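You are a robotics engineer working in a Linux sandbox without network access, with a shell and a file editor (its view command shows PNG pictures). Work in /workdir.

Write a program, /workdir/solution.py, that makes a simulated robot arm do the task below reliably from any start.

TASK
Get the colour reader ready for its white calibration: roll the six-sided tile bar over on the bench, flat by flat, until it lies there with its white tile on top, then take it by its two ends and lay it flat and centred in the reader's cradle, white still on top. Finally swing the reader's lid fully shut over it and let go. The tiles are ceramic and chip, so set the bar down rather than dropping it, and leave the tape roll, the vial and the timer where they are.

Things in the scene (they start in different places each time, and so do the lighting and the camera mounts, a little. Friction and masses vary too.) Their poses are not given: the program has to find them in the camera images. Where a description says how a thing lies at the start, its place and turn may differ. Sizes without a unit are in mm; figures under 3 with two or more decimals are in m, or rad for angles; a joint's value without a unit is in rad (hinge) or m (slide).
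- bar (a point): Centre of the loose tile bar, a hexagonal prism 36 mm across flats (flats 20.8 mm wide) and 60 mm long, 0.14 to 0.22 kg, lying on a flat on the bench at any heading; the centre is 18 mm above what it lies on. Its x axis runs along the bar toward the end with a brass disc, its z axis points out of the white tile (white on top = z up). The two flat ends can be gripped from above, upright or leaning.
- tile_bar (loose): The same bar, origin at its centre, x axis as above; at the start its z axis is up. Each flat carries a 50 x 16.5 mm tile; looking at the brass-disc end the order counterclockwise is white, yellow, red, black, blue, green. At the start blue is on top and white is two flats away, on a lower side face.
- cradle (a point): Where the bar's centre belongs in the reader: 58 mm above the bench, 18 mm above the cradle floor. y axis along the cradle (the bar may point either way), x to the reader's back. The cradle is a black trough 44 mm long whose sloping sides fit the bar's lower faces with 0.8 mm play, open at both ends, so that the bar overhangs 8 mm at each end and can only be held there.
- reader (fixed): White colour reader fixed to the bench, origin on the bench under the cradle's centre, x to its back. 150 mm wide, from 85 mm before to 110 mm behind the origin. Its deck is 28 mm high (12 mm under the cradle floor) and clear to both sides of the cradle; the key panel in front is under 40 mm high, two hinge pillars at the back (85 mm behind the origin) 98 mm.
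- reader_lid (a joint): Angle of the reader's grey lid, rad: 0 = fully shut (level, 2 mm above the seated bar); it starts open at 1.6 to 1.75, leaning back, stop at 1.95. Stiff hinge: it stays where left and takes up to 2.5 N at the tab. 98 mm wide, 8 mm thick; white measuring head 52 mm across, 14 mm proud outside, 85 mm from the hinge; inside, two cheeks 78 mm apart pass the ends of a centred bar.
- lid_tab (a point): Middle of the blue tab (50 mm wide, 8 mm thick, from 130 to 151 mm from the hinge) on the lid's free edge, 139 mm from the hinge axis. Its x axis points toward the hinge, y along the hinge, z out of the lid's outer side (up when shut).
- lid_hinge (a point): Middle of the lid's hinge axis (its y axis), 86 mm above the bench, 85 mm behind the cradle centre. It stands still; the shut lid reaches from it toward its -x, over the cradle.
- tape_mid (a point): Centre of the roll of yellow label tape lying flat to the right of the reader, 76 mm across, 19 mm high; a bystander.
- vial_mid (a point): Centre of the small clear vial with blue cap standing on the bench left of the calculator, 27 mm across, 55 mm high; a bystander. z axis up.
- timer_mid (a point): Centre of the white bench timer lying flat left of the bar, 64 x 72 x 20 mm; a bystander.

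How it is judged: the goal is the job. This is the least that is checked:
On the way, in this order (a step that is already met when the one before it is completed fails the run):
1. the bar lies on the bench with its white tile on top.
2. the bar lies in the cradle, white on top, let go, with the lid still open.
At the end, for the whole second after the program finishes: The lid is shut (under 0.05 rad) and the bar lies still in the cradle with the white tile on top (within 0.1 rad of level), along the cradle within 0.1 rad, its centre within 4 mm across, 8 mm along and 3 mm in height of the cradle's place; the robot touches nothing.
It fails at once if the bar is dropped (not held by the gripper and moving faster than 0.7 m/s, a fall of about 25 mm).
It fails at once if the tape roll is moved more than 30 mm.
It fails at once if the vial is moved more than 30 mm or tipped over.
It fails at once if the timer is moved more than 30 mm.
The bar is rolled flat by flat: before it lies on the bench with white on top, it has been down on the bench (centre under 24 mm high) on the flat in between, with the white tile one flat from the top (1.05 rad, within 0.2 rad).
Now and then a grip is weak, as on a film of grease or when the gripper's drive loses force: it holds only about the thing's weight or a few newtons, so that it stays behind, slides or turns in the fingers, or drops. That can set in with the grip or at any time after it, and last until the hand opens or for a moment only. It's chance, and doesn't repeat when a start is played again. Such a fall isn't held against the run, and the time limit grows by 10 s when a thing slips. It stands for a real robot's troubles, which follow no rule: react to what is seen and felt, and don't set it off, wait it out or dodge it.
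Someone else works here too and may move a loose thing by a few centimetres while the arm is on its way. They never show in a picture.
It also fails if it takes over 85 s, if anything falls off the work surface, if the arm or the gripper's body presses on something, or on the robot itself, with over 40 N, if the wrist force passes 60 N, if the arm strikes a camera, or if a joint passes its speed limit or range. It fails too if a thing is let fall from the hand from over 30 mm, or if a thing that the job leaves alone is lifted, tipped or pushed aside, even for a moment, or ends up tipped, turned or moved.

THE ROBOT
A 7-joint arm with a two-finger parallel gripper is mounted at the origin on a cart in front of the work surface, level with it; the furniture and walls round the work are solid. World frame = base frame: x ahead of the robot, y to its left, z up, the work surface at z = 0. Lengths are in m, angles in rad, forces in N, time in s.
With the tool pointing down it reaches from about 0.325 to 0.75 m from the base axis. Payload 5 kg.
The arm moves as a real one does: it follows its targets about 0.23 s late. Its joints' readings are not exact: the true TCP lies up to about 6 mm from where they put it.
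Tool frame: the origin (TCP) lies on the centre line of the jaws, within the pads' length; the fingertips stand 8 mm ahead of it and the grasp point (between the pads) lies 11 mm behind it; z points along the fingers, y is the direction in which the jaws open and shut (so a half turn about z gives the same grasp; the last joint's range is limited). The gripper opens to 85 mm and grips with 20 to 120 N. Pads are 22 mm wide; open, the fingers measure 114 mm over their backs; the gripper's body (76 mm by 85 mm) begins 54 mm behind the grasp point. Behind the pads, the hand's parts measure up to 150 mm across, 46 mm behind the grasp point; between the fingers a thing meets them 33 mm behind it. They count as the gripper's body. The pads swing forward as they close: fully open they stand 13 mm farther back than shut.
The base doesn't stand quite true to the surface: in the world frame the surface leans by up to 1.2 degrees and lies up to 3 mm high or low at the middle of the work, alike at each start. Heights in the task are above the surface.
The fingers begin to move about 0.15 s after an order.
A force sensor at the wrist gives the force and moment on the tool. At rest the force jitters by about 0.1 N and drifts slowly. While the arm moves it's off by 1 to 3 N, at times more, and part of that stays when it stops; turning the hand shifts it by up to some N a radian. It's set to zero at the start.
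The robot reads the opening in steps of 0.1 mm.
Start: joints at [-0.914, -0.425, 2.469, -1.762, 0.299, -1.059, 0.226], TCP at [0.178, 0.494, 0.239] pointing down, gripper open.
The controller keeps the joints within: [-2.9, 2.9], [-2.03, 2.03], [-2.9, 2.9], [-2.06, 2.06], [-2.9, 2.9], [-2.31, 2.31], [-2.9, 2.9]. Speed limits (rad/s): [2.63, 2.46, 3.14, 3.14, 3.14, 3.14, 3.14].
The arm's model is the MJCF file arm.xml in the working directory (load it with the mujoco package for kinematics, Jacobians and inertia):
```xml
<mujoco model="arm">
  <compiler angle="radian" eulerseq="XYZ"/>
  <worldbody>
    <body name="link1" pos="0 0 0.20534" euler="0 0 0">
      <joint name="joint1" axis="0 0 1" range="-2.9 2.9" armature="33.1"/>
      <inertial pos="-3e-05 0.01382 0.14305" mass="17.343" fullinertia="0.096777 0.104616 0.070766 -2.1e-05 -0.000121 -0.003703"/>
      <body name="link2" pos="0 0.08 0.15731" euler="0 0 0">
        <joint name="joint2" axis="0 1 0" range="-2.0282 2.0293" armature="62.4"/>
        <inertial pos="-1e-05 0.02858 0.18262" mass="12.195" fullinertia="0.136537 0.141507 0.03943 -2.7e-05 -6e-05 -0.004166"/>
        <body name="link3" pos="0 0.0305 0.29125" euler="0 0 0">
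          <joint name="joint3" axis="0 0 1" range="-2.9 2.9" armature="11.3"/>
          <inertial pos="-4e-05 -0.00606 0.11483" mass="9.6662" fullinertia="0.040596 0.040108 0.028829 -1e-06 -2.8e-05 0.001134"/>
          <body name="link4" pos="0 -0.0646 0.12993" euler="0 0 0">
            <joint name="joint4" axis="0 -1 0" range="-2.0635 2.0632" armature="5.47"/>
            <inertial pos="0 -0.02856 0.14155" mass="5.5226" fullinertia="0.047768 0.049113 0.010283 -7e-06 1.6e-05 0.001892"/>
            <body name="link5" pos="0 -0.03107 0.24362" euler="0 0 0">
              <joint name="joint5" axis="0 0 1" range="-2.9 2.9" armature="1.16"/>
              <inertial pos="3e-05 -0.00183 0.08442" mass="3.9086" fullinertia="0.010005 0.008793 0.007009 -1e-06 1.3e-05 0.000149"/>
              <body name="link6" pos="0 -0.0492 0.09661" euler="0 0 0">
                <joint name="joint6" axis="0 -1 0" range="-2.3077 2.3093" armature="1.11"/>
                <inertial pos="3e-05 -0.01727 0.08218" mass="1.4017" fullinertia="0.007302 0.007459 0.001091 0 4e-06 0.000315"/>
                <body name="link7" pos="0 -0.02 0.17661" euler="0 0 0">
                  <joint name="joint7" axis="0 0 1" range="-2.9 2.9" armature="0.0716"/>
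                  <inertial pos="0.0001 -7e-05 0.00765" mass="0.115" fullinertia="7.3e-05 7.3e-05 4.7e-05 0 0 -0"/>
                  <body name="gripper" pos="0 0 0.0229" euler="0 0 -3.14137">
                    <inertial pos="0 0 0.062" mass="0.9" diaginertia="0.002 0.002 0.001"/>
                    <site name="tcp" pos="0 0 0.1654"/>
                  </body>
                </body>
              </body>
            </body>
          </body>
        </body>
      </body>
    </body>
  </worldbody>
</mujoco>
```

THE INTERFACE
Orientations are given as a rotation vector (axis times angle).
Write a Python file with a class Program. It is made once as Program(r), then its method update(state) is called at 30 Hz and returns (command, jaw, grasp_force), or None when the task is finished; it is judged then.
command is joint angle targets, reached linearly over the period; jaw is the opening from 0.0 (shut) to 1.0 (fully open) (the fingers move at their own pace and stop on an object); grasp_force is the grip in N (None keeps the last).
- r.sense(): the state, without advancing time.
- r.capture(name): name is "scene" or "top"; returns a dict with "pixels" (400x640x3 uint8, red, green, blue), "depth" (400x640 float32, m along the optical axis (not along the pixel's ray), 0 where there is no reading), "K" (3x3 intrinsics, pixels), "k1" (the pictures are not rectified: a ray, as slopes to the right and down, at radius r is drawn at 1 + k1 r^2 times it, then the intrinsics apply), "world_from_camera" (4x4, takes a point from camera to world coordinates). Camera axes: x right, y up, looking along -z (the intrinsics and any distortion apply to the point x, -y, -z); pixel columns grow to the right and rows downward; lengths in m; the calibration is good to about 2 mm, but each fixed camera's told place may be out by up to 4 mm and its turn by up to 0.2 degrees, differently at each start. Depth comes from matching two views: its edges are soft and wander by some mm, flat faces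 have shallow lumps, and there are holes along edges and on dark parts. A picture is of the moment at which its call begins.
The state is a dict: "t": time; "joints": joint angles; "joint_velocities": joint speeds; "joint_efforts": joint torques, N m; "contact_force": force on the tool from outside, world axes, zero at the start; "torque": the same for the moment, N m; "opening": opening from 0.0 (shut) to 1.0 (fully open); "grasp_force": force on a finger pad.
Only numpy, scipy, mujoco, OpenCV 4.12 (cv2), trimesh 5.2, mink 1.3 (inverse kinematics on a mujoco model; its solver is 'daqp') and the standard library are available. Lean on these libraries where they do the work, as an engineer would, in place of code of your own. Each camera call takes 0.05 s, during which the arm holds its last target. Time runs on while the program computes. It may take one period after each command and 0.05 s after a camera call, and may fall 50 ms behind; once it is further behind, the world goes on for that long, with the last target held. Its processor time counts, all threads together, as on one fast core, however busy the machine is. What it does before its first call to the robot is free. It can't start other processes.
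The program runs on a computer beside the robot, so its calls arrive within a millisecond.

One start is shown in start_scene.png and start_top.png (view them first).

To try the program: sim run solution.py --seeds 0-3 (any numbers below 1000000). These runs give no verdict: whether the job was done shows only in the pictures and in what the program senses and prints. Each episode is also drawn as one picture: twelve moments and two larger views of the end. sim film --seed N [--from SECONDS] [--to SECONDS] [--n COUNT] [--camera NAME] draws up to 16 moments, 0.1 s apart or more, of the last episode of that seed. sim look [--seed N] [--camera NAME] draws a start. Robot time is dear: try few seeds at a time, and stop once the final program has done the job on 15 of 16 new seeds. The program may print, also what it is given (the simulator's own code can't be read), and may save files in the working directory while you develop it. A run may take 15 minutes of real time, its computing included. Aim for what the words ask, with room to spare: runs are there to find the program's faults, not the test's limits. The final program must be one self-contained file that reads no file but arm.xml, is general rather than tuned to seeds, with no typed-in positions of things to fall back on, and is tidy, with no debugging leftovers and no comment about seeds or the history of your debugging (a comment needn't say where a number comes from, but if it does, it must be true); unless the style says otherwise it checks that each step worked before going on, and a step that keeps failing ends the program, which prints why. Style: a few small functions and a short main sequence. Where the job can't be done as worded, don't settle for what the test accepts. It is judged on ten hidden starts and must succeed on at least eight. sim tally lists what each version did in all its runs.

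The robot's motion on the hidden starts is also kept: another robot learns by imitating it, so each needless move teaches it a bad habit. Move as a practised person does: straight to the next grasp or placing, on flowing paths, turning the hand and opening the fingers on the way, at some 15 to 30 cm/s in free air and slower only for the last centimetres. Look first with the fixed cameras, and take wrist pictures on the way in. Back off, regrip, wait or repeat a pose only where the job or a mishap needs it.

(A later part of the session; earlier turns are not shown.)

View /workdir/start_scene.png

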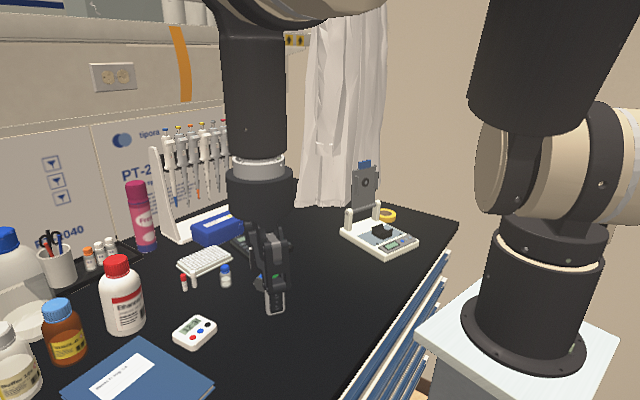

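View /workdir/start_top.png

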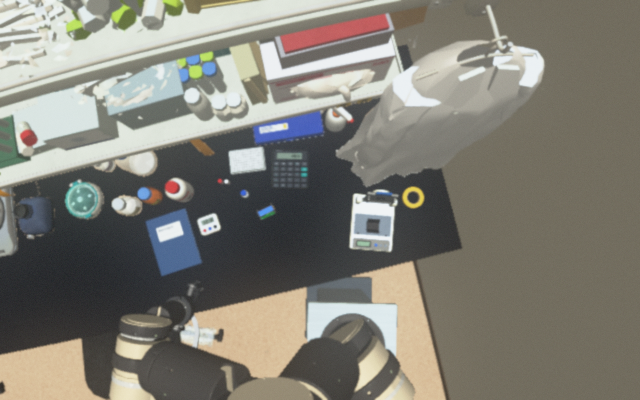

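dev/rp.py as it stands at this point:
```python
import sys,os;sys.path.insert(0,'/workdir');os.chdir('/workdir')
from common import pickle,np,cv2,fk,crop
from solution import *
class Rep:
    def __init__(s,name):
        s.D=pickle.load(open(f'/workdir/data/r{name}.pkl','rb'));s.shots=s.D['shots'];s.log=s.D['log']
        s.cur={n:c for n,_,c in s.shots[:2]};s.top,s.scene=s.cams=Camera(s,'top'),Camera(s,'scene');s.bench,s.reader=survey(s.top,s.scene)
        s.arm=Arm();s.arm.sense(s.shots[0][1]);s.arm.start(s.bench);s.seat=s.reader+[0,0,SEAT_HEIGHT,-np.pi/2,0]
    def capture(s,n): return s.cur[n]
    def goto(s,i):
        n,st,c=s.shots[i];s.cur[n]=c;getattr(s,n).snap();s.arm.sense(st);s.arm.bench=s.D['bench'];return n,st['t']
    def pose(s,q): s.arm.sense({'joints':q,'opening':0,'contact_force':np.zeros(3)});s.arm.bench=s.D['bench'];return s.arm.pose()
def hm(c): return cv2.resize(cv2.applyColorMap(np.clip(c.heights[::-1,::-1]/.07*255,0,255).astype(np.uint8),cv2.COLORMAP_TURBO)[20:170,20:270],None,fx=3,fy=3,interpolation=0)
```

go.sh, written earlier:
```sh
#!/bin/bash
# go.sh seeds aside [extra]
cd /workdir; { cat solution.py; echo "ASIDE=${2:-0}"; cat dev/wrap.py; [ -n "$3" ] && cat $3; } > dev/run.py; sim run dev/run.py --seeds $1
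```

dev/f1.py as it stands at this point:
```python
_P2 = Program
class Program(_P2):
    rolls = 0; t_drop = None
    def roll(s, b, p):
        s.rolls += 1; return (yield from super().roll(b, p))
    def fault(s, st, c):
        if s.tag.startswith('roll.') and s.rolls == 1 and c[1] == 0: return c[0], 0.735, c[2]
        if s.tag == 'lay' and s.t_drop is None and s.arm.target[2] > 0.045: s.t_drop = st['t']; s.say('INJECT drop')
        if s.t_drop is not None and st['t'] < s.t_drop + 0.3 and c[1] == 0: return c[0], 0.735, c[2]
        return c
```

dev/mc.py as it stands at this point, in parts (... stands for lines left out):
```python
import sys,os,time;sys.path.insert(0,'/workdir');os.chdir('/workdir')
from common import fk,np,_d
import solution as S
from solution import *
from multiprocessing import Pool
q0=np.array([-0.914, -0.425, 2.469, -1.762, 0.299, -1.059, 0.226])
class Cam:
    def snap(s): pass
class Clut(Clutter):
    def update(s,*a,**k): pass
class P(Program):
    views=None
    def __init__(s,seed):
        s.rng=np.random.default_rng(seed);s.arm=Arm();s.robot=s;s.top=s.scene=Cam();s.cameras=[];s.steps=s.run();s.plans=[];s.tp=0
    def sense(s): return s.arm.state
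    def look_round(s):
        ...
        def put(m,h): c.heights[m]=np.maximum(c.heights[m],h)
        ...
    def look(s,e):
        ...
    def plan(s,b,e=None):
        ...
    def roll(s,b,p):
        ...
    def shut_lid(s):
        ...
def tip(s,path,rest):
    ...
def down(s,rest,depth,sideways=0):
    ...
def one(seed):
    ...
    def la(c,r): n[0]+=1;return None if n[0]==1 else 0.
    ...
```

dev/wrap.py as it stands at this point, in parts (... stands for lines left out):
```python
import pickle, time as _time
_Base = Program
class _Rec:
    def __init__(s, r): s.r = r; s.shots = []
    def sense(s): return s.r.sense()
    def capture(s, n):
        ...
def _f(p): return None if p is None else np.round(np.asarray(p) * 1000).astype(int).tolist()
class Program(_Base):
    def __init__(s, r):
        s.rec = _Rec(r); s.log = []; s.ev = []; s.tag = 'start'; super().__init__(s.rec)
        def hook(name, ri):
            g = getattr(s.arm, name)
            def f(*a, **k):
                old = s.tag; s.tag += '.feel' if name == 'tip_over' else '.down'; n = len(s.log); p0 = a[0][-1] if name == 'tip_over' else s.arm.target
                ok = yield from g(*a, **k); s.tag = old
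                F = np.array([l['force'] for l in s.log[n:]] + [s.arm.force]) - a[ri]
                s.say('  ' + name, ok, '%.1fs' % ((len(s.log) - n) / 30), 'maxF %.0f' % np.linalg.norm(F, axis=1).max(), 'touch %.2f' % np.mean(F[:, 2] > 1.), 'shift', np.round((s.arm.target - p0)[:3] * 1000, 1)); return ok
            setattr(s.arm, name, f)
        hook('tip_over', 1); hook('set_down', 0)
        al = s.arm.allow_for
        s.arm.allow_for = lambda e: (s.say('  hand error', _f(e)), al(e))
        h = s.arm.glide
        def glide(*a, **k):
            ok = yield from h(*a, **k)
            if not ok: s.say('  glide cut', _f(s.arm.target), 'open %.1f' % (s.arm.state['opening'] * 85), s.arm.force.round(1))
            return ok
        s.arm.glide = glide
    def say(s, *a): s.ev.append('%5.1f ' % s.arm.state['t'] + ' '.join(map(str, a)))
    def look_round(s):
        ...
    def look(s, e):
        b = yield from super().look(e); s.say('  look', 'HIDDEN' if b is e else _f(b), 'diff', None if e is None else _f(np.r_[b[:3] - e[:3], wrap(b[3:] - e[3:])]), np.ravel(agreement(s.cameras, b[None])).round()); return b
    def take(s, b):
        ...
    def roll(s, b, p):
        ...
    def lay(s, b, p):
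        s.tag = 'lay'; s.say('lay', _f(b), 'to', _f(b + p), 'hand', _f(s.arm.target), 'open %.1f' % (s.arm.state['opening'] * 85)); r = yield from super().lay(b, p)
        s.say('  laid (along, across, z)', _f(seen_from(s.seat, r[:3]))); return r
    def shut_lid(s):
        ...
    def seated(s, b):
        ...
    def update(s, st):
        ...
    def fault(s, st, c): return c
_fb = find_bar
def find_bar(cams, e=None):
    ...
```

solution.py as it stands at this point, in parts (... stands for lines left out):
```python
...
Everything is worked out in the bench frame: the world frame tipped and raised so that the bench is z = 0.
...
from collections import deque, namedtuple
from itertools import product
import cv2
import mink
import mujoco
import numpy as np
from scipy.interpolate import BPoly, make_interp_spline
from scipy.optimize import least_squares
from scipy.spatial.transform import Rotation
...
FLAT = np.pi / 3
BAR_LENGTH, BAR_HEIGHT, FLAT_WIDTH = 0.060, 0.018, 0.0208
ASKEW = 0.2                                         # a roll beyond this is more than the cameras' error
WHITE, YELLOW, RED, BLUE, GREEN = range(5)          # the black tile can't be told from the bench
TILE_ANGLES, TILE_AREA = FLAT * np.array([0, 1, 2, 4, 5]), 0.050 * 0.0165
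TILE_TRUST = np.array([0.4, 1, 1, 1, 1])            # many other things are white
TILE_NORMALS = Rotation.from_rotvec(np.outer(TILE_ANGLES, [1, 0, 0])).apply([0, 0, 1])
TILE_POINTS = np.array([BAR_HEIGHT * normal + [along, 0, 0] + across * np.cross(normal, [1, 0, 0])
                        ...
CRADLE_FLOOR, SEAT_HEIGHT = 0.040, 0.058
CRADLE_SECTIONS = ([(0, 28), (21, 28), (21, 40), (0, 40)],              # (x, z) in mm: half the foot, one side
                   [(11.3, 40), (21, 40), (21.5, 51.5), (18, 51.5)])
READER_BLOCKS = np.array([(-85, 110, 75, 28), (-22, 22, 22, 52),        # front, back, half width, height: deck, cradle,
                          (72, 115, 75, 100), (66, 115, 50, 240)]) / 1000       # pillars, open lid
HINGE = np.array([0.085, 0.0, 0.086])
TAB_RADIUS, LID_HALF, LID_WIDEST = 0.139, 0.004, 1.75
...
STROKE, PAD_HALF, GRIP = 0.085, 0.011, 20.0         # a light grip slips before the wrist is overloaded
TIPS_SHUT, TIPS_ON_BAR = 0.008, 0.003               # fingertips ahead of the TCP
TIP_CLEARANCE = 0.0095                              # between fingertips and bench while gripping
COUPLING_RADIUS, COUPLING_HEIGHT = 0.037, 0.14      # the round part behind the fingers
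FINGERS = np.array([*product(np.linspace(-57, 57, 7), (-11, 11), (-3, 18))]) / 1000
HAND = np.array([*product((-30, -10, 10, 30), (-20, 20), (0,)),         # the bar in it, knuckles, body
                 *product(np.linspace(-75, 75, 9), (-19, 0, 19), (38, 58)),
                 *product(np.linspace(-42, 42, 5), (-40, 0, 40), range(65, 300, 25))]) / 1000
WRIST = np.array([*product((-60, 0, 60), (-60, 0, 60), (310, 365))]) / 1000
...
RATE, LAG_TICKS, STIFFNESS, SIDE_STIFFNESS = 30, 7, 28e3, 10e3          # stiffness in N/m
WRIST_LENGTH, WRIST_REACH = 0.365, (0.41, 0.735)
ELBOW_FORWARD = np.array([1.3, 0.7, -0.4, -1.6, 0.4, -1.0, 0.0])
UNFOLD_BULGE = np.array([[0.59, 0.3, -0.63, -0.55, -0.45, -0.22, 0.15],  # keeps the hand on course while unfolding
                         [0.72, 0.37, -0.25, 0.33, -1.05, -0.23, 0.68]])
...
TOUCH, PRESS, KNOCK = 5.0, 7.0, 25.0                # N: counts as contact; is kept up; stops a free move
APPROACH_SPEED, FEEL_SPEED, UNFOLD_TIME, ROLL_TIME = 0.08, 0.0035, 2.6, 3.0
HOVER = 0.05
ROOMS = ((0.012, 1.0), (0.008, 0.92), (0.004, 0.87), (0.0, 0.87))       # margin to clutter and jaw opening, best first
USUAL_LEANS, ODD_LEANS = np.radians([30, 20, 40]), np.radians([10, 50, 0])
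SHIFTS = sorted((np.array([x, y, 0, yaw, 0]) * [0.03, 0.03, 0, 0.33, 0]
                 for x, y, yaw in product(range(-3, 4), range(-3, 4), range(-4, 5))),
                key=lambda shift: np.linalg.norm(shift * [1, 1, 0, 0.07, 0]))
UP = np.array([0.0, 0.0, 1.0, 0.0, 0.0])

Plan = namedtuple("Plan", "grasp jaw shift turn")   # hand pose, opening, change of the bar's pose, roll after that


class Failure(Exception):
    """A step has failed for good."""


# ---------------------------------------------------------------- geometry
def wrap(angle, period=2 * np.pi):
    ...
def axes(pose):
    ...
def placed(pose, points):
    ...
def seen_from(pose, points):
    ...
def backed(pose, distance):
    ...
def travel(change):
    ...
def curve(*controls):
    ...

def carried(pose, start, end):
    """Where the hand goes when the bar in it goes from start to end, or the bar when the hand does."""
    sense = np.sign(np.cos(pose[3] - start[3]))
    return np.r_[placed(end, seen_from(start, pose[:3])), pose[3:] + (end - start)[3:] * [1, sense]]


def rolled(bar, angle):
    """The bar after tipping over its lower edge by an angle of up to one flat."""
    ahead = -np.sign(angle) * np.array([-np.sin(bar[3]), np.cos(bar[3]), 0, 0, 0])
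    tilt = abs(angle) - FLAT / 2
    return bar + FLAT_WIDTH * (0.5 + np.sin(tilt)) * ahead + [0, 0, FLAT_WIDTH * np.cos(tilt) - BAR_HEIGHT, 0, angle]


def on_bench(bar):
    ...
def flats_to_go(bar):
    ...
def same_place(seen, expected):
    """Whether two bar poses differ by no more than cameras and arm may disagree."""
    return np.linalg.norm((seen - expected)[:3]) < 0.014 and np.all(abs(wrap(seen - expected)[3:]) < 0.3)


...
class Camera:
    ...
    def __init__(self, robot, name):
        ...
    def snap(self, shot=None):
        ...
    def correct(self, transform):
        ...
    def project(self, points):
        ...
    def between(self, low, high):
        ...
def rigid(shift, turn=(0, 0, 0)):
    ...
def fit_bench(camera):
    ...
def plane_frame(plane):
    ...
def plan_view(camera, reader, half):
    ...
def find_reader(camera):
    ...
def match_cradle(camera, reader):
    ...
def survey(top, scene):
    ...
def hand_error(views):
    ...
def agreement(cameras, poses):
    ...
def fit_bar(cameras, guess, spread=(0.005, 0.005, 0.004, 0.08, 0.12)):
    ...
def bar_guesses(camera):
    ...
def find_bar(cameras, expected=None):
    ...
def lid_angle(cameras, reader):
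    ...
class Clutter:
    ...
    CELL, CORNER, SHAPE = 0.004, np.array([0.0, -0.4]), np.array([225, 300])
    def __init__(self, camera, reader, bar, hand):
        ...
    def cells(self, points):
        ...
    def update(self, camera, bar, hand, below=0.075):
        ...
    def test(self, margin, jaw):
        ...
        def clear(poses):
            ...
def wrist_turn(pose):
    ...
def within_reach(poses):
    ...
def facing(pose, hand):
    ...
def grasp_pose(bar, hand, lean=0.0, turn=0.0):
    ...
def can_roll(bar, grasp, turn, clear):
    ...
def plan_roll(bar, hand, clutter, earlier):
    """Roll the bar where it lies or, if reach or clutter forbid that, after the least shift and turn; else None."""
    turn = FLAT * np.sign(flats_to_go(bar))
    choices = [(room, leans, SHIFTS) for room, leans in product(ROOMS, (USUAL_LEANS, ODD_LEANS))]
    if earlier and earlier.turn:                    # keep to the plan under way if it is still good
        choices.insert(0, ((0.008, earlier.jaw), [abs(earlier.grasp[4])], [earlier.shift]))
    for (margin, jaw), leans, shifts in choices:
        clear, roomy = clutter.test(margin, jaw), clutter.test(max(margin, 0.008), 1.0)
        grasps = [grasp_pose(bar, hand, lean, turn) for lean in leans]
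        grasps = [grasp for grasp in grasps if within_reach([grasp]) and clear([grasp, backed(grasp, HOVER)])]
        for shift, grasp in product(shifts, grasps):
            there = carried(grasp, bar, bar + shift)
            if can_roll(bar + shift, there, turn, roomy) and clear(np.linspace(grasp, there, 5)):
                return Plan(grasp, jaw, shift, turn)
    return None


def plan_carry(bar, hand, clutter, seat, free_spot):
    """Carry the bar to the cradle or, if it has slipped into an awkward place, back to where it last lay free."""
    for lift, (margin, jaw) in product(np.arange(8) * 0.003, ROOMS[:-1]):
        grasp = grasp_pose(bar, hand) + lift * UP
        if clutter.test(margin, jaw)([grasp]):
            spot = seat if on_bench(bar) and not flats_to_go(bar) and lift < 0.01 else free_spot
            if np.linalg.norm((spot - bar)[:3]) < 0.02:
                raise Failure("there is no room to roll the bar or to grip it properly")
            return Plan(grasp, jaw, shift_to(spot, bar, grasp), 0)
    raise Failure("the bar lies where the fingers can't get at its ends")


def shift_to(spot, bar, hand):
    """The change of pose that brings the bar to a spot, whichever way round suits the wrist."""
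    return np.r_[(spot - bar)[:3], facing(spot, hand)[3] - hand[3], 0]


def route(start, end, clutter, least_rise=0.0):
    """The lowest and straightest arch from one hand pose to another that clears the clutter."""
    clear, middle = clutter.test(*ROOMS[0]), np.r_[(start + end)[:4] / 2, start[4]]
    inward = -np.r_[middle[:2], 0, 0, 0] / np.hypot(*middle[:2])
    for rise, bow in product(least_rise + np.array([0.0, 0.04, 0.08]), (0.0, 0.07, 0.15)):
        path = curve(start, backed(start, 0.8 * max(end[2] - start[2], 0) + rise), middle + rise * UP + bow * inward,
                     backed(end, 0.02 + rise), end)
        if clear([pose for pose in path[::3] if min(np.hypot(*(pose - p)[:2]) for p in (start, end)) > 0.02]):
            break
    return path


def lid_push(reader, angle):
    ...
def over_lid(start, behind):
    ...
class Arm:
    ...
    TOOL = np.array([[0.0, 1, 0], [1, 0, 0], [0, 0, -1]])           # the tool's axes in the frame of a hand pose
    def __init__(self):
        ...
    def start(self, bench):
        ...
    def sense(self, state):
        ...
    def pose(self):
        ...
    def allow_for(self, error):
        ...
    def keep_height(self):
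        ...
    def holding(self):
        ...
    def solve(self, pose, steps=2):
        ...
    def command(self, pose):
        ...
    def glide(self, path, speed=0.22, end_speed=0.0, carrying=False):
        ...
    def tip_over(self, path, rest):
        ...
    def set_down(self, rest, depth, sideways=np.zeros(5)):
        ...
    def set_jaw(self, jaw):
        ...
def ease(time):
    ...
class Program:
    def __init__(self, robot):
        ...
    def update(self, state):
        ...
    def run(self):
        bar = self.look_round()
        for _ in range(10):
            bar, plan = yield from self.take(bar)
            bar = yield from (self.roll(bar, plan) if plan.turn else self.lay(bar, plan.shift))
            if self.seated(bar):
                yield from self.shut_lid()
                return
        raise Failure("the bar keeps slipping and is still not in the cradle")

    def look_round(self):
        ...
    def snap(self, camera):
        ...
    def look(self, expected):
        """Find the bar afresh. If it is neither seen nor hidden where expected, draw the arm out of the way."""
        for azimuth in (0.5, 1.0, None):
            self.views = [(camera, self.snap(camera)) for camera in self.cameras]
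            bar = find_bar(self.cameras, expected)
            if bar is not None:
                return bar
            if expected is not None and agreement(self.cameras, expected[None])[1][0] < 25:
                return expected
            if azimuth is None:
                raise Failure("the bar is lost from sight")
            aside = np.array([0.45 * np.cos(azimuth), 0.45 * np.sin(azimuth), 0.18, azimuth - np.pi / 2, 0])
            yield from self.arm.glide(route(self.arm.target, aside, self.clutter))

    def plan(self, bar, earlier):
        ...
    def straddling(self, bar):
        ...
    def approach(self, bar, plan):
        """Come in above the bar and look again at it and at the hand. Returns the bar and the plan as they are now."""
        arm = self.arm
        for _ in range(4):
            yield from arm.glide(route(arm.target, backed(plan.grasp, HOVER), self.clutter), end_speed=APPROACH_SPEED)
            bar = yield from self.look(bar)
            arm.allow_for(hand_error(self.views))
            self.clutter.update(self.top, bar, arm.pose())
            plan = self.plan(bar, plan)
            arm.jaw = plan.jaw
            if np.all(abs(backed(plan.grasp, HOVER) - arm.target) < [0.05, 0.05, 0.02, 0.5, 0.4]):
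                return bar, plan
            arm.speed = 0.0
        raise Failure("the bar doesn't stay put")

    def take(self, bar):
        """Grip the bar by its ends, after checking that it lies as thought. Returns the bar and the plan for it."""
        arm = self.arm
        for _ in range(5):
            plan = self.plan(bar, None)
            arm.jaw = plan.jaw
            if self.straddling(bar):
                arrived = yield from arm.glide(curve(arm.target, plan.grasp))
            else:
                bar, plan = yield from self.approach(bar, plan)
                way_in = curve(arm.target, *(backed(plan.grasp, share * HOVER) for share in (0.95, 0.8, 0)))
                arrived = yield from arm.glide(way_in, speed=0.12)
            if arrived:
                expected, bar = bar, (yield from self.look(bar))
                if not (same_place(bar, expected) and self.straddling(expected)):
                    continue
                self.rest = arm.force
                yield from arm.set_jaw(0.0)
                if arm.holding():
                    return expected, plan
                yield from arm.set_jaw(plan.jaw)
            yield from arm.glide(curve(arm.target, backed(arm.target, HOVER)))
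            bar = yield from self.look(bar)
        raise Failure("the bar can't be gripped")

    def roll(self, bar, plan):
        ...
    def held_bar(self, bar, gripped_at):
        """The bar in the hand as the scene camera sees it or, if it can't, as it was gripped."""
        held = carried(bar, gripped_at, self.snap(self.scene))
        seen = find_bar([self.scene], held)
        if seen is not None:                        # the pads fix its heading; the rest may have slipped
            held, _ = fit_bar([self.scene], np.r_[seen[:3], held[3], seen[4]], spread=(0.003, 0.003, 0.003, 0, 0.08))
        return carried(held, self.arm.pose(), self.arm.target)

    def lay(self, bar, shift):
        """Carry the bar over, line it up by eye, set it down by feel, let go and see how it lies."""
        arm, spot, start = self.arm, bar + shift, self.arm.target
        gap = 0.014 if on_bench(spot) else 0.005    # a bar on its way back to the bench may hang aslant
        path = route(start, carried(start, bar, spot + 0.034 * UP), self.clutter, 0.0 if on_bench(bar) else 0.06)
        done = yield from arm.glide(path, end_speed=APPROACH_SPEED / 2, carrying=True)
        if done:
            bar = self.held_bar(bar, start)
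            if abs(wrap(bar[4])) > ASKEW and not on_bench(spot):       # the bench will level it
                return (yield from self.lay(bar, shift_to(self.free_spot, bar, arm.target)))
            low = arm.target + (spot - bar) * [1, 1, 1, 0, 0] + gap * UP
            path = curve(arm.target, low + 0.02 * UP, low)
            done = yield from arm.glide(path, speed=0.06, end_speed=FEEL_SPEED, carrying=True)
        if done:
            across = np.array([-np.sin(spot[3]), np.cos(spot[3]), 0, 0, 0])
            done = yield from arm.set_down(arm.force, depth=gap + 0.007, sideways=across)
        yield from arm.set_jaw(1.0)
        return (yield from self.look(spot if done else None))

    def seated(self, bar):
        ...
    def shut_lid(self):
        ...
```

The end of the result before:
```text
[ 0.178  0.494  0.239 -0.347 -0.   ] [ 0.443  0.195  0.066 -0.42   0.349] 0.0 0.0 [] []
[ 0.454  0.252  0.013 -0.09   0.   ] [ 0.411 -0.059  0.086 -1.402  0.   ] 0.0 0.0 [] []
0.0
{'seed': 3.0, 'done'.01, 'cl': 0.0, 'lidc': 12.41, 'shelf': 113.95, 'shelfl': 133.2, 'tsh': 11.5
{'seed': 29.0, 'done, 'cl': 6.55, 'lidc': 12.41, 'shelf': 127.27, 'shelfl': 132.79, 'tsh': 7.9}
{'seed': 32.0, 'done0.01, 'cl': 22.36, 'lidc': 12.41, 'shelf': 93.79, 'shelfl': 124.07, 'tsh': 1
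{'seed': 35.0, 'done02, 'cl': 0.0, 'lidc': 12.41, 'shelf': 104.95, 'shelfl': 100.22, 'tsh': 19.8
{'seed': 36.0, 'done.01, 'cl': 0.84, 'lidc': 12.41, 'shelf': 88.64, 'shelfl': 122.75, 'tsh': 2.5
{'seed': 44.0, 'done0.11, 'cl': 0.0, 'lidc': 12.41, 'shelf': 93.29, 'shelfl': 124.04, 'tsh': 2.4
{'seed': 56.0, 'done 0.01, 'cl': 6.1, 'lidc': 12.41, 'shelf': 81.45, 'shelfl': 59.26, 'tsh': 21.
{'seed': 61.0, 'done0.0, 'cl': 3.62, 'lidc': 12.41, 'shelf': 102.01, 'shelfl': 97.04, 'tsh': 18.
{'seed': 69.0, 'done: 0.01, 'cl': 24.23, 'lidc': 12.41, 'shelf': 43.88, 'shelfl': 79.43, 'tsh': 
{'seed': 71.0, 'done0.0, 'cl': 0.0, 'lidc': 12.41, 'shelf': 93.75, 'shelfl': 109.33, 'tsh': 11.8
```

```bash
cd /workdir/dev; sed -i 's/def update(s,\*a,\*\*k): pass/def update(s,*a,**k): s.heights=np.maximum(s.heights,s.reader)/' mc.py; OMP_NUM_THREADS=1 python mc.py 160 | grep -E '^\[|^T|^v |^cl|^shelf|^moved|^lidc'
cd /workdir; cat > dev/f3.py <<'E'
_P2 = Program
class Program(_P2):
    t_drop = None
    def fault(s, st, c):
        if s.tag == 'lay' and s.t_drop is None and np.hypot(*(s.arm.target - s.seat)[:2]) < 0.012: s.t_drop = st['t']; s.say('INJECT drop')
        if s.t_drop is not None and st['t'] < s.t_drop + 0.2 and c[1] == 0: return c[0], 0.735, c[2]
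        return c
E
dev/go.sh 12 0 dev/f3.py
```

```text
[]
T [23.73 24.2  25.38 26.03 26.87 27.63]
v [1.67 1.7  1.79 1.85 1.96 2.14]
cl [14.08 18.41 26.77 26.77 26.77 26.77]
lidc [12.41 12.41 12.41 12.41 12.41 12.41]
shelf [ 26.18  39.7   68.3   87.52 108.09 135.36]
shelfl [ 21.67  29.93  75.06 106.54 138.23 159.39]
moved 0.55
seed 12: ran (54.5 s, 0.47 s of it while the program computed)
  peaks (forces smoothed over 0.04 s; joint_speed as a share of its limit): {'wrist_N': 33.22, 'joint_speed': 0.61}
  printed:
    held [424, 66, 98, -1775, 5] seen-exp ([0, 2, -32, 93, 1326], array([ 72., 109.,  98.]))
    held [425, 67, 98, 4498, 5] seen-exp ([6, -1, 0, 5, -17], array([102., 154., 144.]))
    log 87001
      0.1 reader [419, 54, -155] bar [473, 282, 18, -2386, 2094] z0 -3
      2.9   look [473, 282, 18, -2386, 2094] diff [-1, 0, 0, 0, 0] [245. 309. 308.]
      2.9   hand error [0, 8, 0]
      3.9   look [473, 282, 18, -2404, 2094] diff [0, 0, 0, -18, 0] [152. 187. 186.]
      4.3 roll shift [-30, 0, 0, 0, 0] lean 30 jaw 1.0
      8.3   tip_over None 3.0s maxF 15 touch 0.23 shift [0.  0.  0.6]
      8.5   set_down True 0.2s maxF 22 touch 0.67 shift [0.  0.  0.4]
     10.6   look [460, 264, 18, -2405, 1047] diff [3, -3, 0, -19, 0] [126. 186. 170.]
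     11.1 roll shift [0, 0, 0, 0, 0] lean 30 jaw 1.0
     14.1   tip_over None 3.0s maxF 31 touch 0.37 shift [0.  0.  4.8]
     14.2   set_down True 0.1s maxF 31 touch 1.00 shift [0.  0.  0.6]
     15.6   look [475, 248, 18, -2385, 0] diff [3, -3, 0, 1, 0] [178. 199. 198.]
     16.0 lay [471, 252, 18, -2386, 0] to [419, 54, 58, -1726, 0] hand [471, 252, 13, -2386, 0] open 59.4
     17.3 INJECT drop
     17.6 lay [418, 55, 60, -1726, 1362] to [471, 252, 18, -2386, 1362] hand [419, 54, 86, -1726, 0] open 62.5
     17.7   glide cut [419, 54, 91, -1727, 0] open 54.3 [-0.7 -0.7 -0.6]
     18.2   look [421, 67, 57, 4600, 2088] diff None [109. 147. 145.]
     18.2   laid (along, across, z) [-13, 0, -1]
     18.2   laid (along, across, z) [-13, 0, -1]
     18.9   look [420, 67, 56, 4580, 2041] diff [-1, 0, -1, -20, -47] [ 94. 141. 135.]
     18.9   hand error [-1, 1, 0]
     19.9   look [421, 66, 57, 4583, 2079] diff [0, 0, 1, 3, 38] [102. 142. 140.]
     20.2 lay [420, 67, 56, 4580, 2041] to [471, 252, 18, 3897, 2041] hand [420, 67, 59, -1703, 0] open 59.7
     27.5   set_down True 4.8s maxF 20 touch 0.04 shift [ -0.2   0.2 -15.6]
     27.8   look [472, 252, 18, 3879, 2094] diff [1, 1, 0, -18, 53] [184. 211. 211.]
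     27.8   laid (along, across, z) [-205, 22, -40]
     29.3   look [472, 251, 18, 3918, 2094] diff [0, -1, 0, 39, 0] [63. 93. 87.]
     29.7 roll shift [-30, 0, 0, 0, 0] lean 40 jaw 1.0
     33.8   tip_over None 3.0s maxF 31 touch 0.20 shift [0.  0.  0.2]
     34.4   set_down True 0.7s maxF 24 touch 0.33 shift [ 0.   0.  -0.8]
     36.6   look [462, 233, 18, 3905, 1047] diff [6, -4, 0, 26, 0] [ 68. 108. 106.]
     37.0 roll shift [0, 0, 0, 0, 0] lean 40 jaw 1.0
     40.0   tip_over None 3.0s maxF 28 touch 0.42 shift [0.  0.  3.2]
     40.1   set_down True 0.1s maxF 40 touch 1.00 shift [0. 0. 1.]
     41.3   look [475, 218, 18, 3856, 0] diff [5, -4, 0, -23, 0] [164. 193. 193.]
     41.8 lay [470, 222, 18, 3879, 0] to [419, 54, 58, 4557, 0] hand [470, 222, 13, -2404, 0] open 59.4
     45.7   set_down True 1.5s maxF 33 touch 0.27 shift [-1.1  0.2 -3.5]
     46.0   look [420, 54, 57, 4589, 3] diff [1, 0, -1, 32, 3] [ 84. 118. 111.]
     46.0   laid (along, across, z) [0, 1, -1]
     46.0 lid None
     52.1   set_down True 1.5s maxF 20 touch 0.11 shift [ 0.  0. -4.]
     52.8 DONE lid 0.019132283415869894
seed 12 drawn, picture: /workdir/pics/film_31_12.png
1 run
```

```bash
cd /workdir/dev && cat > d13.py <<'E'
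from rp import *
import solution as S,re
np.set_printoptions(precision=1,suppress=True,linewidth=170)
rows=[]
for nm in '14778 15874 48739 49520 49774 67725 70127 72602 85413 99972 87001'.split():
    r=Rep(nm);tl=np.array([l['t'] for l in r.log]);tags=[l['tag'] for l in r.log]
    for i,(n,st,c) in enumerate(r.shots):
        if n!='scene' or i<3: continue
        k=np.searchsorted(tl,st['t'])
        if k>=len(tl)-8: continue
        # hand pose (joint readings) while it last held the bar
        held=[j for j in range(k) if abs(r.log[j]['opening']*85-59.4)<.6 and r.log[j]['grasp_force']>15]
        if not held or k-held[-1]>90: continue
        r.arm.bench=r.bench;r.arm.sense(r.log[held[-1]]);hp=r.arm.pose()
        cams=[r.scene]
        if r.shots[i-1][0]=='top': r.goto(i-1);cams=list(r.cams)
        r.goto(i);r.arm.bench=r.bench;hand=r.arm.pose()
        if k-held[-1]<3: hp=hand
        best=max((fit_bar(cams,np.r_[hp[:2],max(hp[2]+.005,.018),hp[3]+y,a]) for y in(0,np.pi) for a in(0,FLAT)),key=lambda f:f[1])
        if best[1]<30: continue
        b=best[0];ax=np.array([np.cos(hp[3]),np.sin(hp[3])]);true=(b-hp)[:2]@ax;E=[]
        for R in(.037,.039,.041,.043): S.COUPLING_RADIUS=R;E.append(hand_error([(r.scene,hand)])[:2])
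        if not np.all(np.any(E,axis=1)): continue
        rows.append(np.r_[ax,true,np.array(E)@ax,hp[2]]);print(nm,'%.1f'%st['t'],ax,'z%.0f'%(hp[2]*1000),'true %.1f'%(true*1000),(np.array(E)@ax-true)*1000,E[0]*1000,E[2]*1000)
R=np.array(rows)
for m,n in((R[:,-1]<.03,'bench'),(R[:,-1]>.03,'cradle')):
  for k in range(4):
    y=(R[m,3+k]-R[m,2])*1000;c=np.linalg.lstsq(R[m,:2],y,rcond=None)[0];print(n,k,'rms %.1f'%np.sqrt(np.mean(y**2)),'bias',c,'res %.1f'%np.std(y-R[m,:2]@c))
  print('uncorrected rms %.1f'%np.sqrt(np.mean((R[m,2]*1000)**2)),np.linalg.lstsq(R[m,:2],R[m,2]*1000,rcond=None)[0])
print(r.scene.pose[:3,3]*1000,r.top.pose[:3,3]*1000)
E
python d13.py
```

```text
14778 11.6 [ 1.  -0.1] z21 true 3.1 [-4.  -1.7  0.5  2.7] [-0.1  7.1] [4.4 6.5]
14778 16.3 [ 1.  -0.1] z22 true -1.0 [0.8 2.8 4.7 6.6] [0.6 8.1] [4.3 5.3]
14778 18.8 [-0.1 -1. ] z91 true -7.0 [-1.4  0.1  1.6  3.2] [2.6 8.1] [5.8 4.6]
14778 21.9 [-0.2 -1. ] z57 true -7.6 [-0.2  1.1  2.2  3.6] [2.5 7.5] [5.8 4.3]
15874 10.8 [ 1.  -0.1] z19 true -3.3 [-0.   1.9  3.7  5.5] [-2.6  6. ] [0.8 2.7]
15874 15.4 [ 1.  -0.1] z19 true -3.6 [-1.1  1.   3.   5. ] [-4.2  4.7] [-0.3  2.3]
15874 17.9 [ 0.2 -1. ] z92 true -4.5 [0.3 2.4 4.3 6.3] [-2.8  3.7] [0.2 0.1]
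15874 20.8 [ 0.1 -1. ] z51 true -4.1 [0.1 1.9 3.7 5.4] [-2.1  3.8] [1.  0.5]
48739 16.1 [-0.5 -0.9] z23 true -0.1 [0.4 0.6 0.8 0.9] [-9.9  5.1] [-6.1  2.6]
48739 19.0 [-0.2 -1. ] z91 true -5.1 [0.8 1.9 3.1 4.5] [-5.2  5.6] [-1.9  2.5]
48739 21.9 [-0.2 -1. ] z53 true -2.3 [-0.4  1.4  3.1  4.6] [-6.1  4.3] [-4.2  0.2]
49520 12.2 [ 1. -0.] z21 true -0.1 [-0.5  1.5  3.6  5.6] [-0.5  8.5] [3.6 6.7]
49520 12.8 [ 1. -0.] z21 true 0.9 [-2.2 -0.2  1.9  3.9] [-1.3  7.1] [2.8 5.3]
49520 17.9 [ 1. -0.] z15 true 0.3 [0.6 2.3 4.  5.5] [1.  9.3] [4.4 6.3]
49520 19.9 [-0.1 -1. ] z91 true -8.1 [0.2 1.7 3.1 4.5] [1.5 7.8] [4.8 4.7]
49520 22.8 [-0.2 -1. ] z54 true -6.9 [-0.4  0.9  2.   3.5] [-0.1  7.4] [3.3 4.4]
49774 18.1 [-0.2 -1. ] z91 true -7.0 [-0.7  0.8  2.1  3.3] [2.  7.4] [4.9 3.9]
49774 23.1 [-0.2 -1. ] z55 true -6.5 [-1.5 -0.   1.2  2.4] [2.5 7.7] [5.4 4.2]
67725 11.0 [ 1.  -0.1] z21 true 1.5 [-2.2  0.   2.2  4.3] [-0.1  4.8] [4.3 4.4]
67725 16.6 [ 1.  -0.1] z22 true 0.7 [0.4 2.3 4.2 6. ] [1.9 6.9] [5.4 4.3]
67725 19.0 [ 0.2 -1. ] z92 true -2.8 [-2.6 -0.5  1.4  3.3] [2.4 5.9] [5.2 2.4]
67725 22.2 [ 0.1 -1. ] z54 true -6.2 [-0.6  1.4  3.2  5. ] [3.5 7.3] [6.7 3.9]
70127 22.2 [-0.6 -0.8] z22 true -0.3 [ 0.2 -0.  -0.2 -0.4] [-3.4  2.9] [0.4 0.3]
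70127 28.0 [-0.6 -0.8] z13 true 14.2 [-15.  -14.8 -14.7 -14.5] [-3.   3.4] [0.4 0.4]
70127 28.8 [-0.6 -0.8] z13 true 13.8 [-14.1 -13.9 -13.9 -13.7] [-3.3  2.9] [ 0.2 -0.1]
70127 29.8 [-0.6 -0.8] z13 true 13.7 [-15.5 -15.8 -16.1 -16.1] [-2.   3.9] [1.9 1.6]
70127 32.1 [-0. -1.] z92 true 0.1 [-3.1 -1.2  0.6  2.3] [-0.1  3. ] [ 2.7 -0.6]
70127 35.4 [ 0. -1.] z52 true -1.2 [-1.4  0.7  2.5  4.2] [0.1 2.6] [ 2.5 -1.2]
72602 10.7 [ 1.  -0.1] z15 true -6.0 [0.2 1.9 3.6 5.2] [-4.9  9.9] [-1.8  6.4]
72602 15.6 [ 1.  -0.1] z20 true -4.8 [-0.5  1.4  3.4  5.3] [-4.3 10.7] [-0.7  7.9]
72602 16.2 [ 1.  -0.1] z20 true -5.6 [-0.5  1.4  3.3  5.1] [-5.2  9.9] [-1.6  7. ]
72602 18.6 [ 0.3 -1. ] z88 true -3.7 [-7.  -5.2 -3.2 -1.2] [-3.9 10.1] [-0.6  7. ]
72602 22.1 [ 0.2 -1. ] z50 true -6.3 [-4.6 -2.6 -0.8  1.1] [-2.1 10.6] [1.3 7.5]
85413 12.7 [-0. -1.] z9 true -5.0 [-0.5  0.3  1.1  1.8] [-1.7  5.6] [3.1 3.8]
85413 17.3 [-0.1 -1. ] z23 true -5.5 [0.5 1.7 2.9 4. ] [-2.6  5.2] [1.2 2.6]
85413 20.0 [-0.1 -1. ] z92 true -4.0 [-1.   0.4  1.7  2.9] [-0.2  5.1] [3.2 2. ]
85413 24.9 [-0.1 -1. ] z46 true -4.6 [-1.3  0.   1.3  2.4] [0.6 5.8] [3.9 2.8]
99972 15.9 [-0.4 -0.9] z19 true -3.9 [0.8 1.5 2.2 2.9] [-3.4  4.9] [0.  1.8]
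99972 18.4 [-0.1 -1. ] z92 true -3.8 [-1.6  0.3  1.9  3.7] [1.4 5.3] [4.  1.6]
99972 21.5 [-0.1 -1. ] z52 true -4.7 [-0.5  1.5  3.4  5.1] [0.6 5.1] [2.7 1.1]
87001 15.6 [-0.7 -0.7] z23 true -5.8 [ 0.7  0.3 -0.2 -0.6] [-2.5 10.1] [1.2 7.5]
87001 21.8 [-0.7 -0.7] z70 true -5.4 [-0.6 -0.9 -1.1 -1.4] [-2.3 10.9] [1.2 8.1]
87001 41.3 [-0.7 -0.7] z25 true -6.0 [ 0.9  0.5  0.3 -0.2] [-2.4 10.2] [1.1 7.3]
87001 43.2 [-0.2 -1. ] z92 true -8.8 [1.1 2.5 3.9 5.3] [-2.2  8.4] [0.7 4.9]
87001 46.0 [-0.2 -1. ] z53 true -8.3 [-0.8  0.7  2.2  3.7] [-1.4  9.4] [1.4 5.9]
bench 0 rms 5.6 bias [0.2 4.7] res 4.9
bench 1 rms 5.7 bias [2.1 3.3] res 4.8
bench 2 rms 6.1 bias [3.9 2. ] res 4.8
bench 3 rms 6.8 bias [5.7 0.7] res 4.7
uncorrected rms 6.2 [-2.1 -0.4]
cradle 0 rms 2.1 bias [-3.7  1.5] res 1.6
cradle 1 rms 1.7 bias [-2.  -0.3] res 1.6
cradle 2 rms 2.5 bias [-0.3 -2. ] res 1.7
cradle 3 rms 3.9 bias [ 1.3 -3.6] res 1.7
uncorrected rms 5.6 [4.1 5. ]
[-125.2  705.8  520.6] [ 370.   136.3 1487.7]
```

```bash
cd /workdir/dev && cat > d14.py <<'E'
from rp import *
np.set_printoptions(precision=1,suppress=True,linewidth=170)
rows=[]
for nm in '14778 15874 48739 49520 49774 67725 70127 72602 85413 99972 87001'.split():
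    r=Rep(nm);L=r.log;tl=np.array([l['t'] for l in L]);tags=[l['tag'] for l in L]
    for i0 in [i for i in range(1,len(L)) if tags[i].startswith('roll') and tags[i-1]=='take']:
        i1=i0
        while tags[i1] in('roll','roll.feel'): i1+=1
        while tags[i1]=='roll.down': i1+=1
        g=np.array([l['grasp_force'] for l in L[i0:i1]]);weak=(g<15).sum()>2
        i=max(k for k,s in enumerate(r.shots) if s[1]['t']<tl[i0]);views=[]
        for k in(i-1,i): n,_=r.goto(k);r.arm.bench=r.bench;views.append((getattr(r,n),r.arm.pose()))
        he=hand_error(views)
        def pose(j): r.arm.sense(L[j]);r.arm.bench=r.bench;return r.arm.pose()
        h0,h1=pose(i0),pose(i1+1);pen=L[i1+1]['force'][2]/28e3
        c=backed(h0,-TIPS_ON_BAR-(BAR_HEIGHT-h0[2])/np.cos(h0[4])+TIPS_ON_BAR) if 0 else backed(h0,(BAR_HEIGHT-h0[2])/np.cos(h0[4]))
        b,sc=max((fit_bar(r.cams,np.r_[c[:2],.018,h0[3]+y,a]) for y in(0,np.pi) for a in(2*FLAT,FLAT)),key=lambda f:f[1])
        turn=h1[4]-h0[4];ahead=-np.sign(turn)*np.array([-np.sin(h0[3]),np.cos(h0[3])])
        end=lambda p:placed(h1,seen_from(h0,p))[2]+pen-BAR_HEIGHT
        T=L[i0-1]['target'];sh=(r.bench[:3,3]-L[i0]['bench'][:3,3]) if 'bench' in L[i0] else np.zeros(3)
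        old=backed(T,(BAR_HEIGHT-T[2])/np.cos(T[4]))[:3]-sh
        o=np.array([end(old),end(b[:3]-he)])*1000;print(nm,'%.1f'%tl[i0],'weak' if weak else '    ','lean %3.0f'%np.degrees(abs(h0[4])),o,'score %.0f'%sc,he*1000,'F%.0f'%(pen*28e3))
        if not weak and sc>0 and pen>1e-4 and abs(o).max()<9: rows.append(o)
print(np.mean(rows,0),np.std(rows,0),np.max(rows,0))
E
python d14.py
```

```text
14778 4.9      lean   0 [ 0.1 -0.6] score 165 [0.9 8.9 0. ] F7
14778 12.0      lean  30 [4.3 0.6] score 35 [-0.   6.1  0. ] F14
15874 4.3      lean  20 [0.2 0.1] score 0 [-2.8  4.8  0. ] F15
15874 11.2 weak lean  30 [1.6 3.5] score 167 [-2.7  5.6  0. ] F7
48739 4.3      lean  30 [2.1 2. ] score 51 [-8.3  2.9  0. ] F17
48739 11.5      lean  30 [4.7 0.5] score 57 [-8.3  2.8  0. ] F13
49520 4.3 weak lean  30 [3.8 2.8] score 90 [-0.8  8.3  0. ] F17
49520 13.2      lean  30 [-2.6 -0.3] score 64 [-1.2  8.1  0. ] F10
Traceback (most recent call last):
  File "/workdir/dev/d14.py", line 15, in <module>
    h0,h1=pose(i0),pose(i1+1);pen=L[i1+1]['force'][2]/28e3
                                  ~~~~~~~^^^^^^^^^
KeyError: 'force'
```

```bash
cd /workdir/dev && sed -i "s/ 49774//; s/ 72602//" d14.py && python d14.py
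```

```text
14778 4.9      lean   0 [ 0.1 -0.6] score 165 [0.9 8.9 0. ] F7
14778 12.0      lean  30 [4.3 0.6] score 35 [-0.   6.1  0. ] F14
15874 4.3      lean  20 [0.2 0.1] score 0 [-2.8  4.8  0. ] F15
15874 11.2 weak lean  30 [1.6 3.5] score 167 [-2.7  5.6  0. ] F7
48739 4.3      lean  30 [2.1 2. ] score 51 [-8.3  2.9  0. ] F17
48739 11.5      lean  30 [4.7 0.5] score 57 [-8.3  2.8  0. ] F13
49520 4.3 weak lean  30 [3.8 2.8] score 90 [-0.8  8.3  0. ] F17
49520 13.2      lean  30 [-2.6 -0.3] score 64 [-1.2  8.1  0. ] F10
67725 4.7      lean  40 [1.9 3. ] score 130 [-0.2  3.7  0. ] F14
67725 11.4 weak lean  40 [1.5 1.1] score 68 [0.1 4.1 0. ] F18
70127 4.3 weak lean  30 [-11.2 -12.6] score 60 [-2.6 -0.7  0. ] F-0
70127 12.7      lean  30 [3.2 0.8] score 65 [-3.  -0.1  0. ] F19
70127 17.9 weak lean  30 [4.1 0.7] score 75 [-1.9  0.5  0. ] F13
85413 4.3      lean  20 [-9.4 -8. ] score 130 [-2.6  4.1  0. ] F10
85413 13.1      lean  30 [2.6 3.2] score 216 [-1.7  5.6  0. ] F8
99972 4.2      lean  10 [-0.6 -0.5] score 57 [-2.9  4.9  0. ] F22
99972 11.8      lean  30 [ 1.6 -2.4] score 134 [-4.9  3.7  0. ] F16
87001 4.3      lean  30 [2.1 1. ] score 152 [-1.7  8.7  0. ] F6
87001 11.1      lean  30 [ 4.5 -0.7] score 125 [-2.1  9.2  0. ] F1
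87001 29.7      lean  40 [ 0.9 -1.2] score 62 [-2.8  9.6  0. ] F15
87001 37.0      lean  40 [ 5.3 -2.9] score 68 [-2.1 12.4  0. ] F27
[2.  0.3] [2.1 1.8] [5.3 3.2]
```

```bash
cd /workdir && python - <<'E'
s=open('solution.py').read()
def rep(a,b):
    global s
    assert s.count(a)==1,a
    s=s.replace(a,b)
rep('''Plan = namedtuple("Plan", "grasp jaw shift turn")   # hand pose, opening, change of the bar's pose, roll after that
''','''Roll = namedtuple("Roll", "grasp jaw shift turn")   # hand pose, opening, change of the bar's pose, roll after that
Carry = namedtuple("Carry", "grasp jaw spot")       # hand pose, opening, where the bar is to go
''')
rep("if earlier and earlier.turn:                    #","if isinstance(earlier, Roll):                   #")
rep("return Plan(grasp, jaw, shift, turn)","return Roll(grasp, jaw, shift, turn)")
rep("return Plan(grasp, jaw, shift_to(spot, bar, grasp), 0)","return Carry(grasp, jaw, spot)")
old=s[s.index("def shift_to("):s.index("def route(")]
rep(old,"")
rep('''def rolled(bar, angle):''','''def centred(bar, hand):
    """The bar after the pads have closed on its ends, which lines it up and slides it along its axis."""
    axis = np.array([np.cos(hand[3]), np.sin(hand[3]), 0, 0, 0])
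    return bar + axis * (axis @ (hand - bar)) + [0, 0, 0, wrap(hand[3] - bar[3], np.pi), 0]


def rolled(bar, angle):''')
rep('''differ by no more than cameras and arm may disagree."""
    return np.linalg.norm((seen - expected)[:3]) < 0.014''','''differ by no more than cameras and arm may disagree."""
    return np.linalg.norm((seen - expected)[:3]) < 0.01''')
rep("(self.roll(bar, plan) if plan.turn else self.lay(bar, plan.shift))","(self.roll(bar, plan) if isinstance(plan, Roll) else self.lay(bar, plan.spot))")
rep('''        """Find the bar afresh. If it is neither seen nor hidden where expected, draw the arm out of the way."""
        for azimuth in (0.5, 1.0, None):
            self.views = [(camera, self.snap(camera)) for camera in self.cameras]
''','''        """Find hand and bar afresh. If the bar is neither seen nor hidden where expected, draw the arm aside."""
        for azimuth in (0.5, 1.0, None):
            self.arm.allow_for(hand_error([(camera, self.snap(camera)) for camera in self.cameras]))
''')
rep("""            arm.allow_for(hand_error(self.views))
""","")
rep('''"""Come in above the bar and look again at it and at the hand. Returns the bar and the plan as they are now."""''','''"""Come in above the bar and look again. Returns the bar and the plan as they are now."""''')
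rep("return expected, plan","return centred(bar, arm.target), plan")
rep('''    def lay(self, bar, shift):''','''    def lay(self, bar, spot):''')
rep('''        arm, spot, start = self.arm, bar + shift, self.arm.target
''','''        arm, start = self.arm, self.arm.target
        spot = np.r_[spot[:3], bar[3] + facing(spot, start)[3] - start[3], bar[4]]      # either way round will do
''')
rep("self.lay(bar, shift_to(self.free_spot, bar, arm.target))","self.lay(bar, self.free_spot)")
open('solution.py','w').write(s)
w=open('dev/wrap.py').read()
w=w.replace("'to', _f(b + p)","'to', _f(p)").replace("s.arm.allow_for = lambda e: (s.say('  hand error', _f(e)), al(e))","s.arm.allow_for = lambda e: (setattr(s, 'he', _f(e[:2])), al(e))").replace("np.ravel(agreement(s.cameras, b[None])).round()); return b\n    def take","np.ravel(agreement(s.cameras, b[None])).round(), 'hand', s.he); return b\n    def take")
open('dev/wrap.py','w').write(w)
E
awk 'length>120' solution.py; cd dev; OMP_NUM_THREADS=1 python mc.py 100 | grep -E '^\[|^T|^v |^cl|^shelf|^moved|^lidc'; cd ..; dev/go.sh 13-15 0 | grep -v drawn
```

```text
[]
T [23.73 24.07 25.53 26.14 26.87 27.37]
v [1.69 1.71 1.79 1.85 1.98 2.14]
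cl [14.59 17.4  26.77 26.77 26.77 26.77]
lidc [12.41 12.41 12.41 12.41 12.41 12.41]
shelf [ 29.97  39.7   72.52  89.25 108.15 129.55]
shelfl [ 21.67  31.81  80.59 105.27 133.19 157.42]
moved 0.59
seed 13: ran (34.65 s, 0.12 s of it while the program computed)
  peaks (forces smoothed over 0.04 s; joint_speed as a share of its limit): {'wrist_N': 28.47, 'joint_speed': 0.58}; upsets: ['tile_bar was moved 32 mm at 1.6 s']
  printed:
    held [443, -17, 97, -4764, -3] seen-exp ([4, -2, 0, 23, -68], array([ 57., 101.,  98.]))
    log 75391
      0.1 reader [445, -26, -114] bar [386, 348, 18, -2874, 2094] z0 0
      2.8   look [368, 321, 18, -2891, 2094] diff [-18, -27, 0, -18, 0] [229. 298. 287.] hand [1, 5]
      4.0   look [368, 321, 18, -2881, 2094] diff [0, 0, 0, 11, 0] [165. 227. 215.] hand [3, 0]
      4.4 roll shift [0, 0, 0, 0, 0] lean -30 jaw 1.0
      7.4   tip_over None 3.0s maxF 25 touch 0.38 shift [0.  0.  0.6]
      8.1   set_down True 0.7s maxF 24 touch 0.18 shift [ 0.   0.  -1.1]
     10.3   look [377, 302, 18, -2895, 1047] diff [2, 1, 0, -4, 0] [106. 204. 183.] hand [0, 0]
     10.7 roll shift [0, 0, 0, 0, 0] lean -30 jaw 1.0
     13.7   tip_over None 3.0s maxF 17 touch 0.69 shift [ 0.   0.  -6.5]
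     15.5   set_down True 1.8s maxF 29 touch 0.85 shift [ 0.   0.  -4.7]
     16.9   look [382, 282, 18, -2906, 0] diff [2, 0, 0, -15, 0] [180. 199. 199.] hand [0, 3]
     17.4 lay [381, 282, 18, -2891, 0] to [445, -26, 58, -1685, 0] hand [381, 285, 13, 250, 0] open 59.4
     18.1   glide cut [392, 230, 51, -88, 0] open 54.2 [-0.   0.6  0.3]
     18.6   look [389, 277, 18, -2935, 0] diff None [176. 192. 192.] hand [0, -1]
     18.6   laid (along, across, z) [-295, -90, -40]
     19.4   look [388, 277, 18, -2937, 0] diff [-1, 0, 0, -2, 0] [179. 195. 194.] hand [0, 1]
     20.4   look [389, 277, 18, -2928, 0] diff [1, 0, 0, 9, 0] [180. 196. 196.] hand [1, 0]
     20.8 lay [389, 277, 18, -2937, 0] to [445, -26, 58, -1685, 0] hand [389, 277, 12, 204, 0] open 59.4
     25.3   set_down True 1.3s maxF 25 touch 0.12 shift [-0.2  0.  -3.2]
     25.6   look [444, -24, 59, -4787, -41] diff [-1, 2, 1, 39, -41] [69. 98. 93.] hand [1, -1]
     25.6   laid (along, across, z) [-2, -1, 1]
     25.6 lid 1.7122223767094829
     32.5   set_down True 2.2s maxF 20 touch 0.07 shift [ 0.   0.  -6.6]
     33.2 DONE lid 0.020420710077271913
seed 14: ran (30.73 s)
  peaks (forces smoothed over 0.04 s; joint_speed as a share of its limit): {'wrist_N': 27.97, 'joint_speed': 0.56}
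  printed:
    held [437, -87, 97, 1718, -3] seen-exp ([6, 1, 1, 62, -77], array([38., 61., 58.]))
    log 29067
      0.1 reader [440, -96, 171] bar [416, 240, 18, 1492, 2094] z0 -2
      2.8   look [416, 241, 18, 1499, 2094] diff [0, 1, 0, 7, 0] [ 83. 144. 136.] hand [-4, 15]
      3.8   look [416, 241, 18, 1492, 2094] diff [0, 0, 0, -7, 0] [ 65. 107. 107.] hand [0, -5]
      4.2 roll shift [0, 30, 0, -330, 0] lean -30 jaw 1.0
      8.5   tip_over None 3.0s maxF 21 touch 0.30 shift [0.  0.  2.5]
      9.2   set_down True 0.7s maxF 25 touch 0.32 shift [ 0.  0. -1.]
     11.3   look [394, 274, 18, 1193, 1047] diff [-2, 0, 0, 24, 0] [207. 219. 219.] hand [0, 0]
     11.7 roll shift [0, 0, 0, 0, 0] lean -30 jaw 1.0
     14.7   tip_over None 3.0s maxF 26 touch 0.53 shift [0.  0.  3.2]
     15.4   set_down True 0.7s maxF 20 touch 0.29 shift [ 0.   0.  -1.1]
     16.9   look [373, 282, 18, 1168, 0] diff [-2, -1, 0, 0, 0] [220. 235. 235.] hand [-1, 0]
     17.3 lay [374, 283, 18, 1169, 0] to [440, -96, 58, -1399, 0] hand [374, 282, 13, -1973, 0] open 59.4
     22.1   set_down True 1.5s maxF 30 touch 0.09 shift [ 0.   0.  -3.6]
     22.4   look [440, -98, 57, 1798, -29] diff [0, -1, -1, 56, -29] [36. 57. 55.] hand [5, -1]
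     22.4   laid (along, across, z) [1, 0, -1]
     22.4 lid None
     28.6   set_down True 1.6s maxF 18 touch 0.10 shift [ 0.   0.  -4.5]
     29.4 DONE lid 0.01856385770604011
seed 15: ran (31.85 s, 0.12 s of it while the program computed)
  peaks (forces smoothed over 0.04 s; joint_speed as a share of its limit): {'wrist_N': 29.49, 'joint_speed': 0.58}
  printed:
    held [495, -39, 97, 4550, 3] seen-exp ([3, 0, -3, 16, -107], array([ 80., 114., 103.]))
    log 55450
      0.1 reader [497, -48, -213] bar [441, 259, 18, 5327, 2094] z0 -3
      2.9   look [441, 260, 18, 5348, 2094] diff [0, 0, 0, 21, 0] [ 85. 106. 106.] hand [-1, 7]
      3.8   look [442, 259, 18, 5342, 2094] diff [1, 0, 0, -5, 0] [49. 62. 62.] hand [0, 0]
      4.2 roll shift [0, 0, 0, 990, 0] lean 10 jaw 1.0
      9.4   tip_over None 3.0s maxF 14 touch 0.69 shift [0.  0.  0.3]
      9.5   set_down True 0.1s maxF 11 touch 1.00 shift [0.  0.  0.1]
     12.1   look [438, 283, 18, 6312, 1047] diff [-2, 2, 0, -26, 0] [193. 259. 244.] hand [1, -1]
     12.6 roll shift [0, 0, 0, 0, 0] lean 30 jaw 1.0
     15.6   tip_over None 3.0s maxF 16 touch 0.58 shift [ 0.  0. -0.]
     15.7   set_down True 0.1s maxF 11 touch 1.00 shift [0.  0.  0.1]
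     17.1   look [439, 305, 18, 6340, 0] diff [-2, 1, 0, 2, 0] [123. 155. 151.] hand [-3, 0]
     17.5 lay [438, 305, 18, 6338, 0] to [497, -48, 58, -1784, 0] hand [438, 304, 13, 55, 0] open 59.4
     23.5   set_down True 2.7s maxF 28 touch 0.16 shift [-1.1  0.2 -7.9]
     23.8   look [499, -47, 58, 4542, 75] diff [2, 1, 0, 43, 75] [53. 93. 79.] hand [3, 0]
     23.8   laid (along, across, z) [-1, 1, 0]
     23.8 lid 1.6382927360835566
     29.8   set_down True 1.4s maxF 17 touch 0.11 shift [ 0.   0.  -3.9]
     30.5 DONE lid 0.023129702493549818
3 run
```

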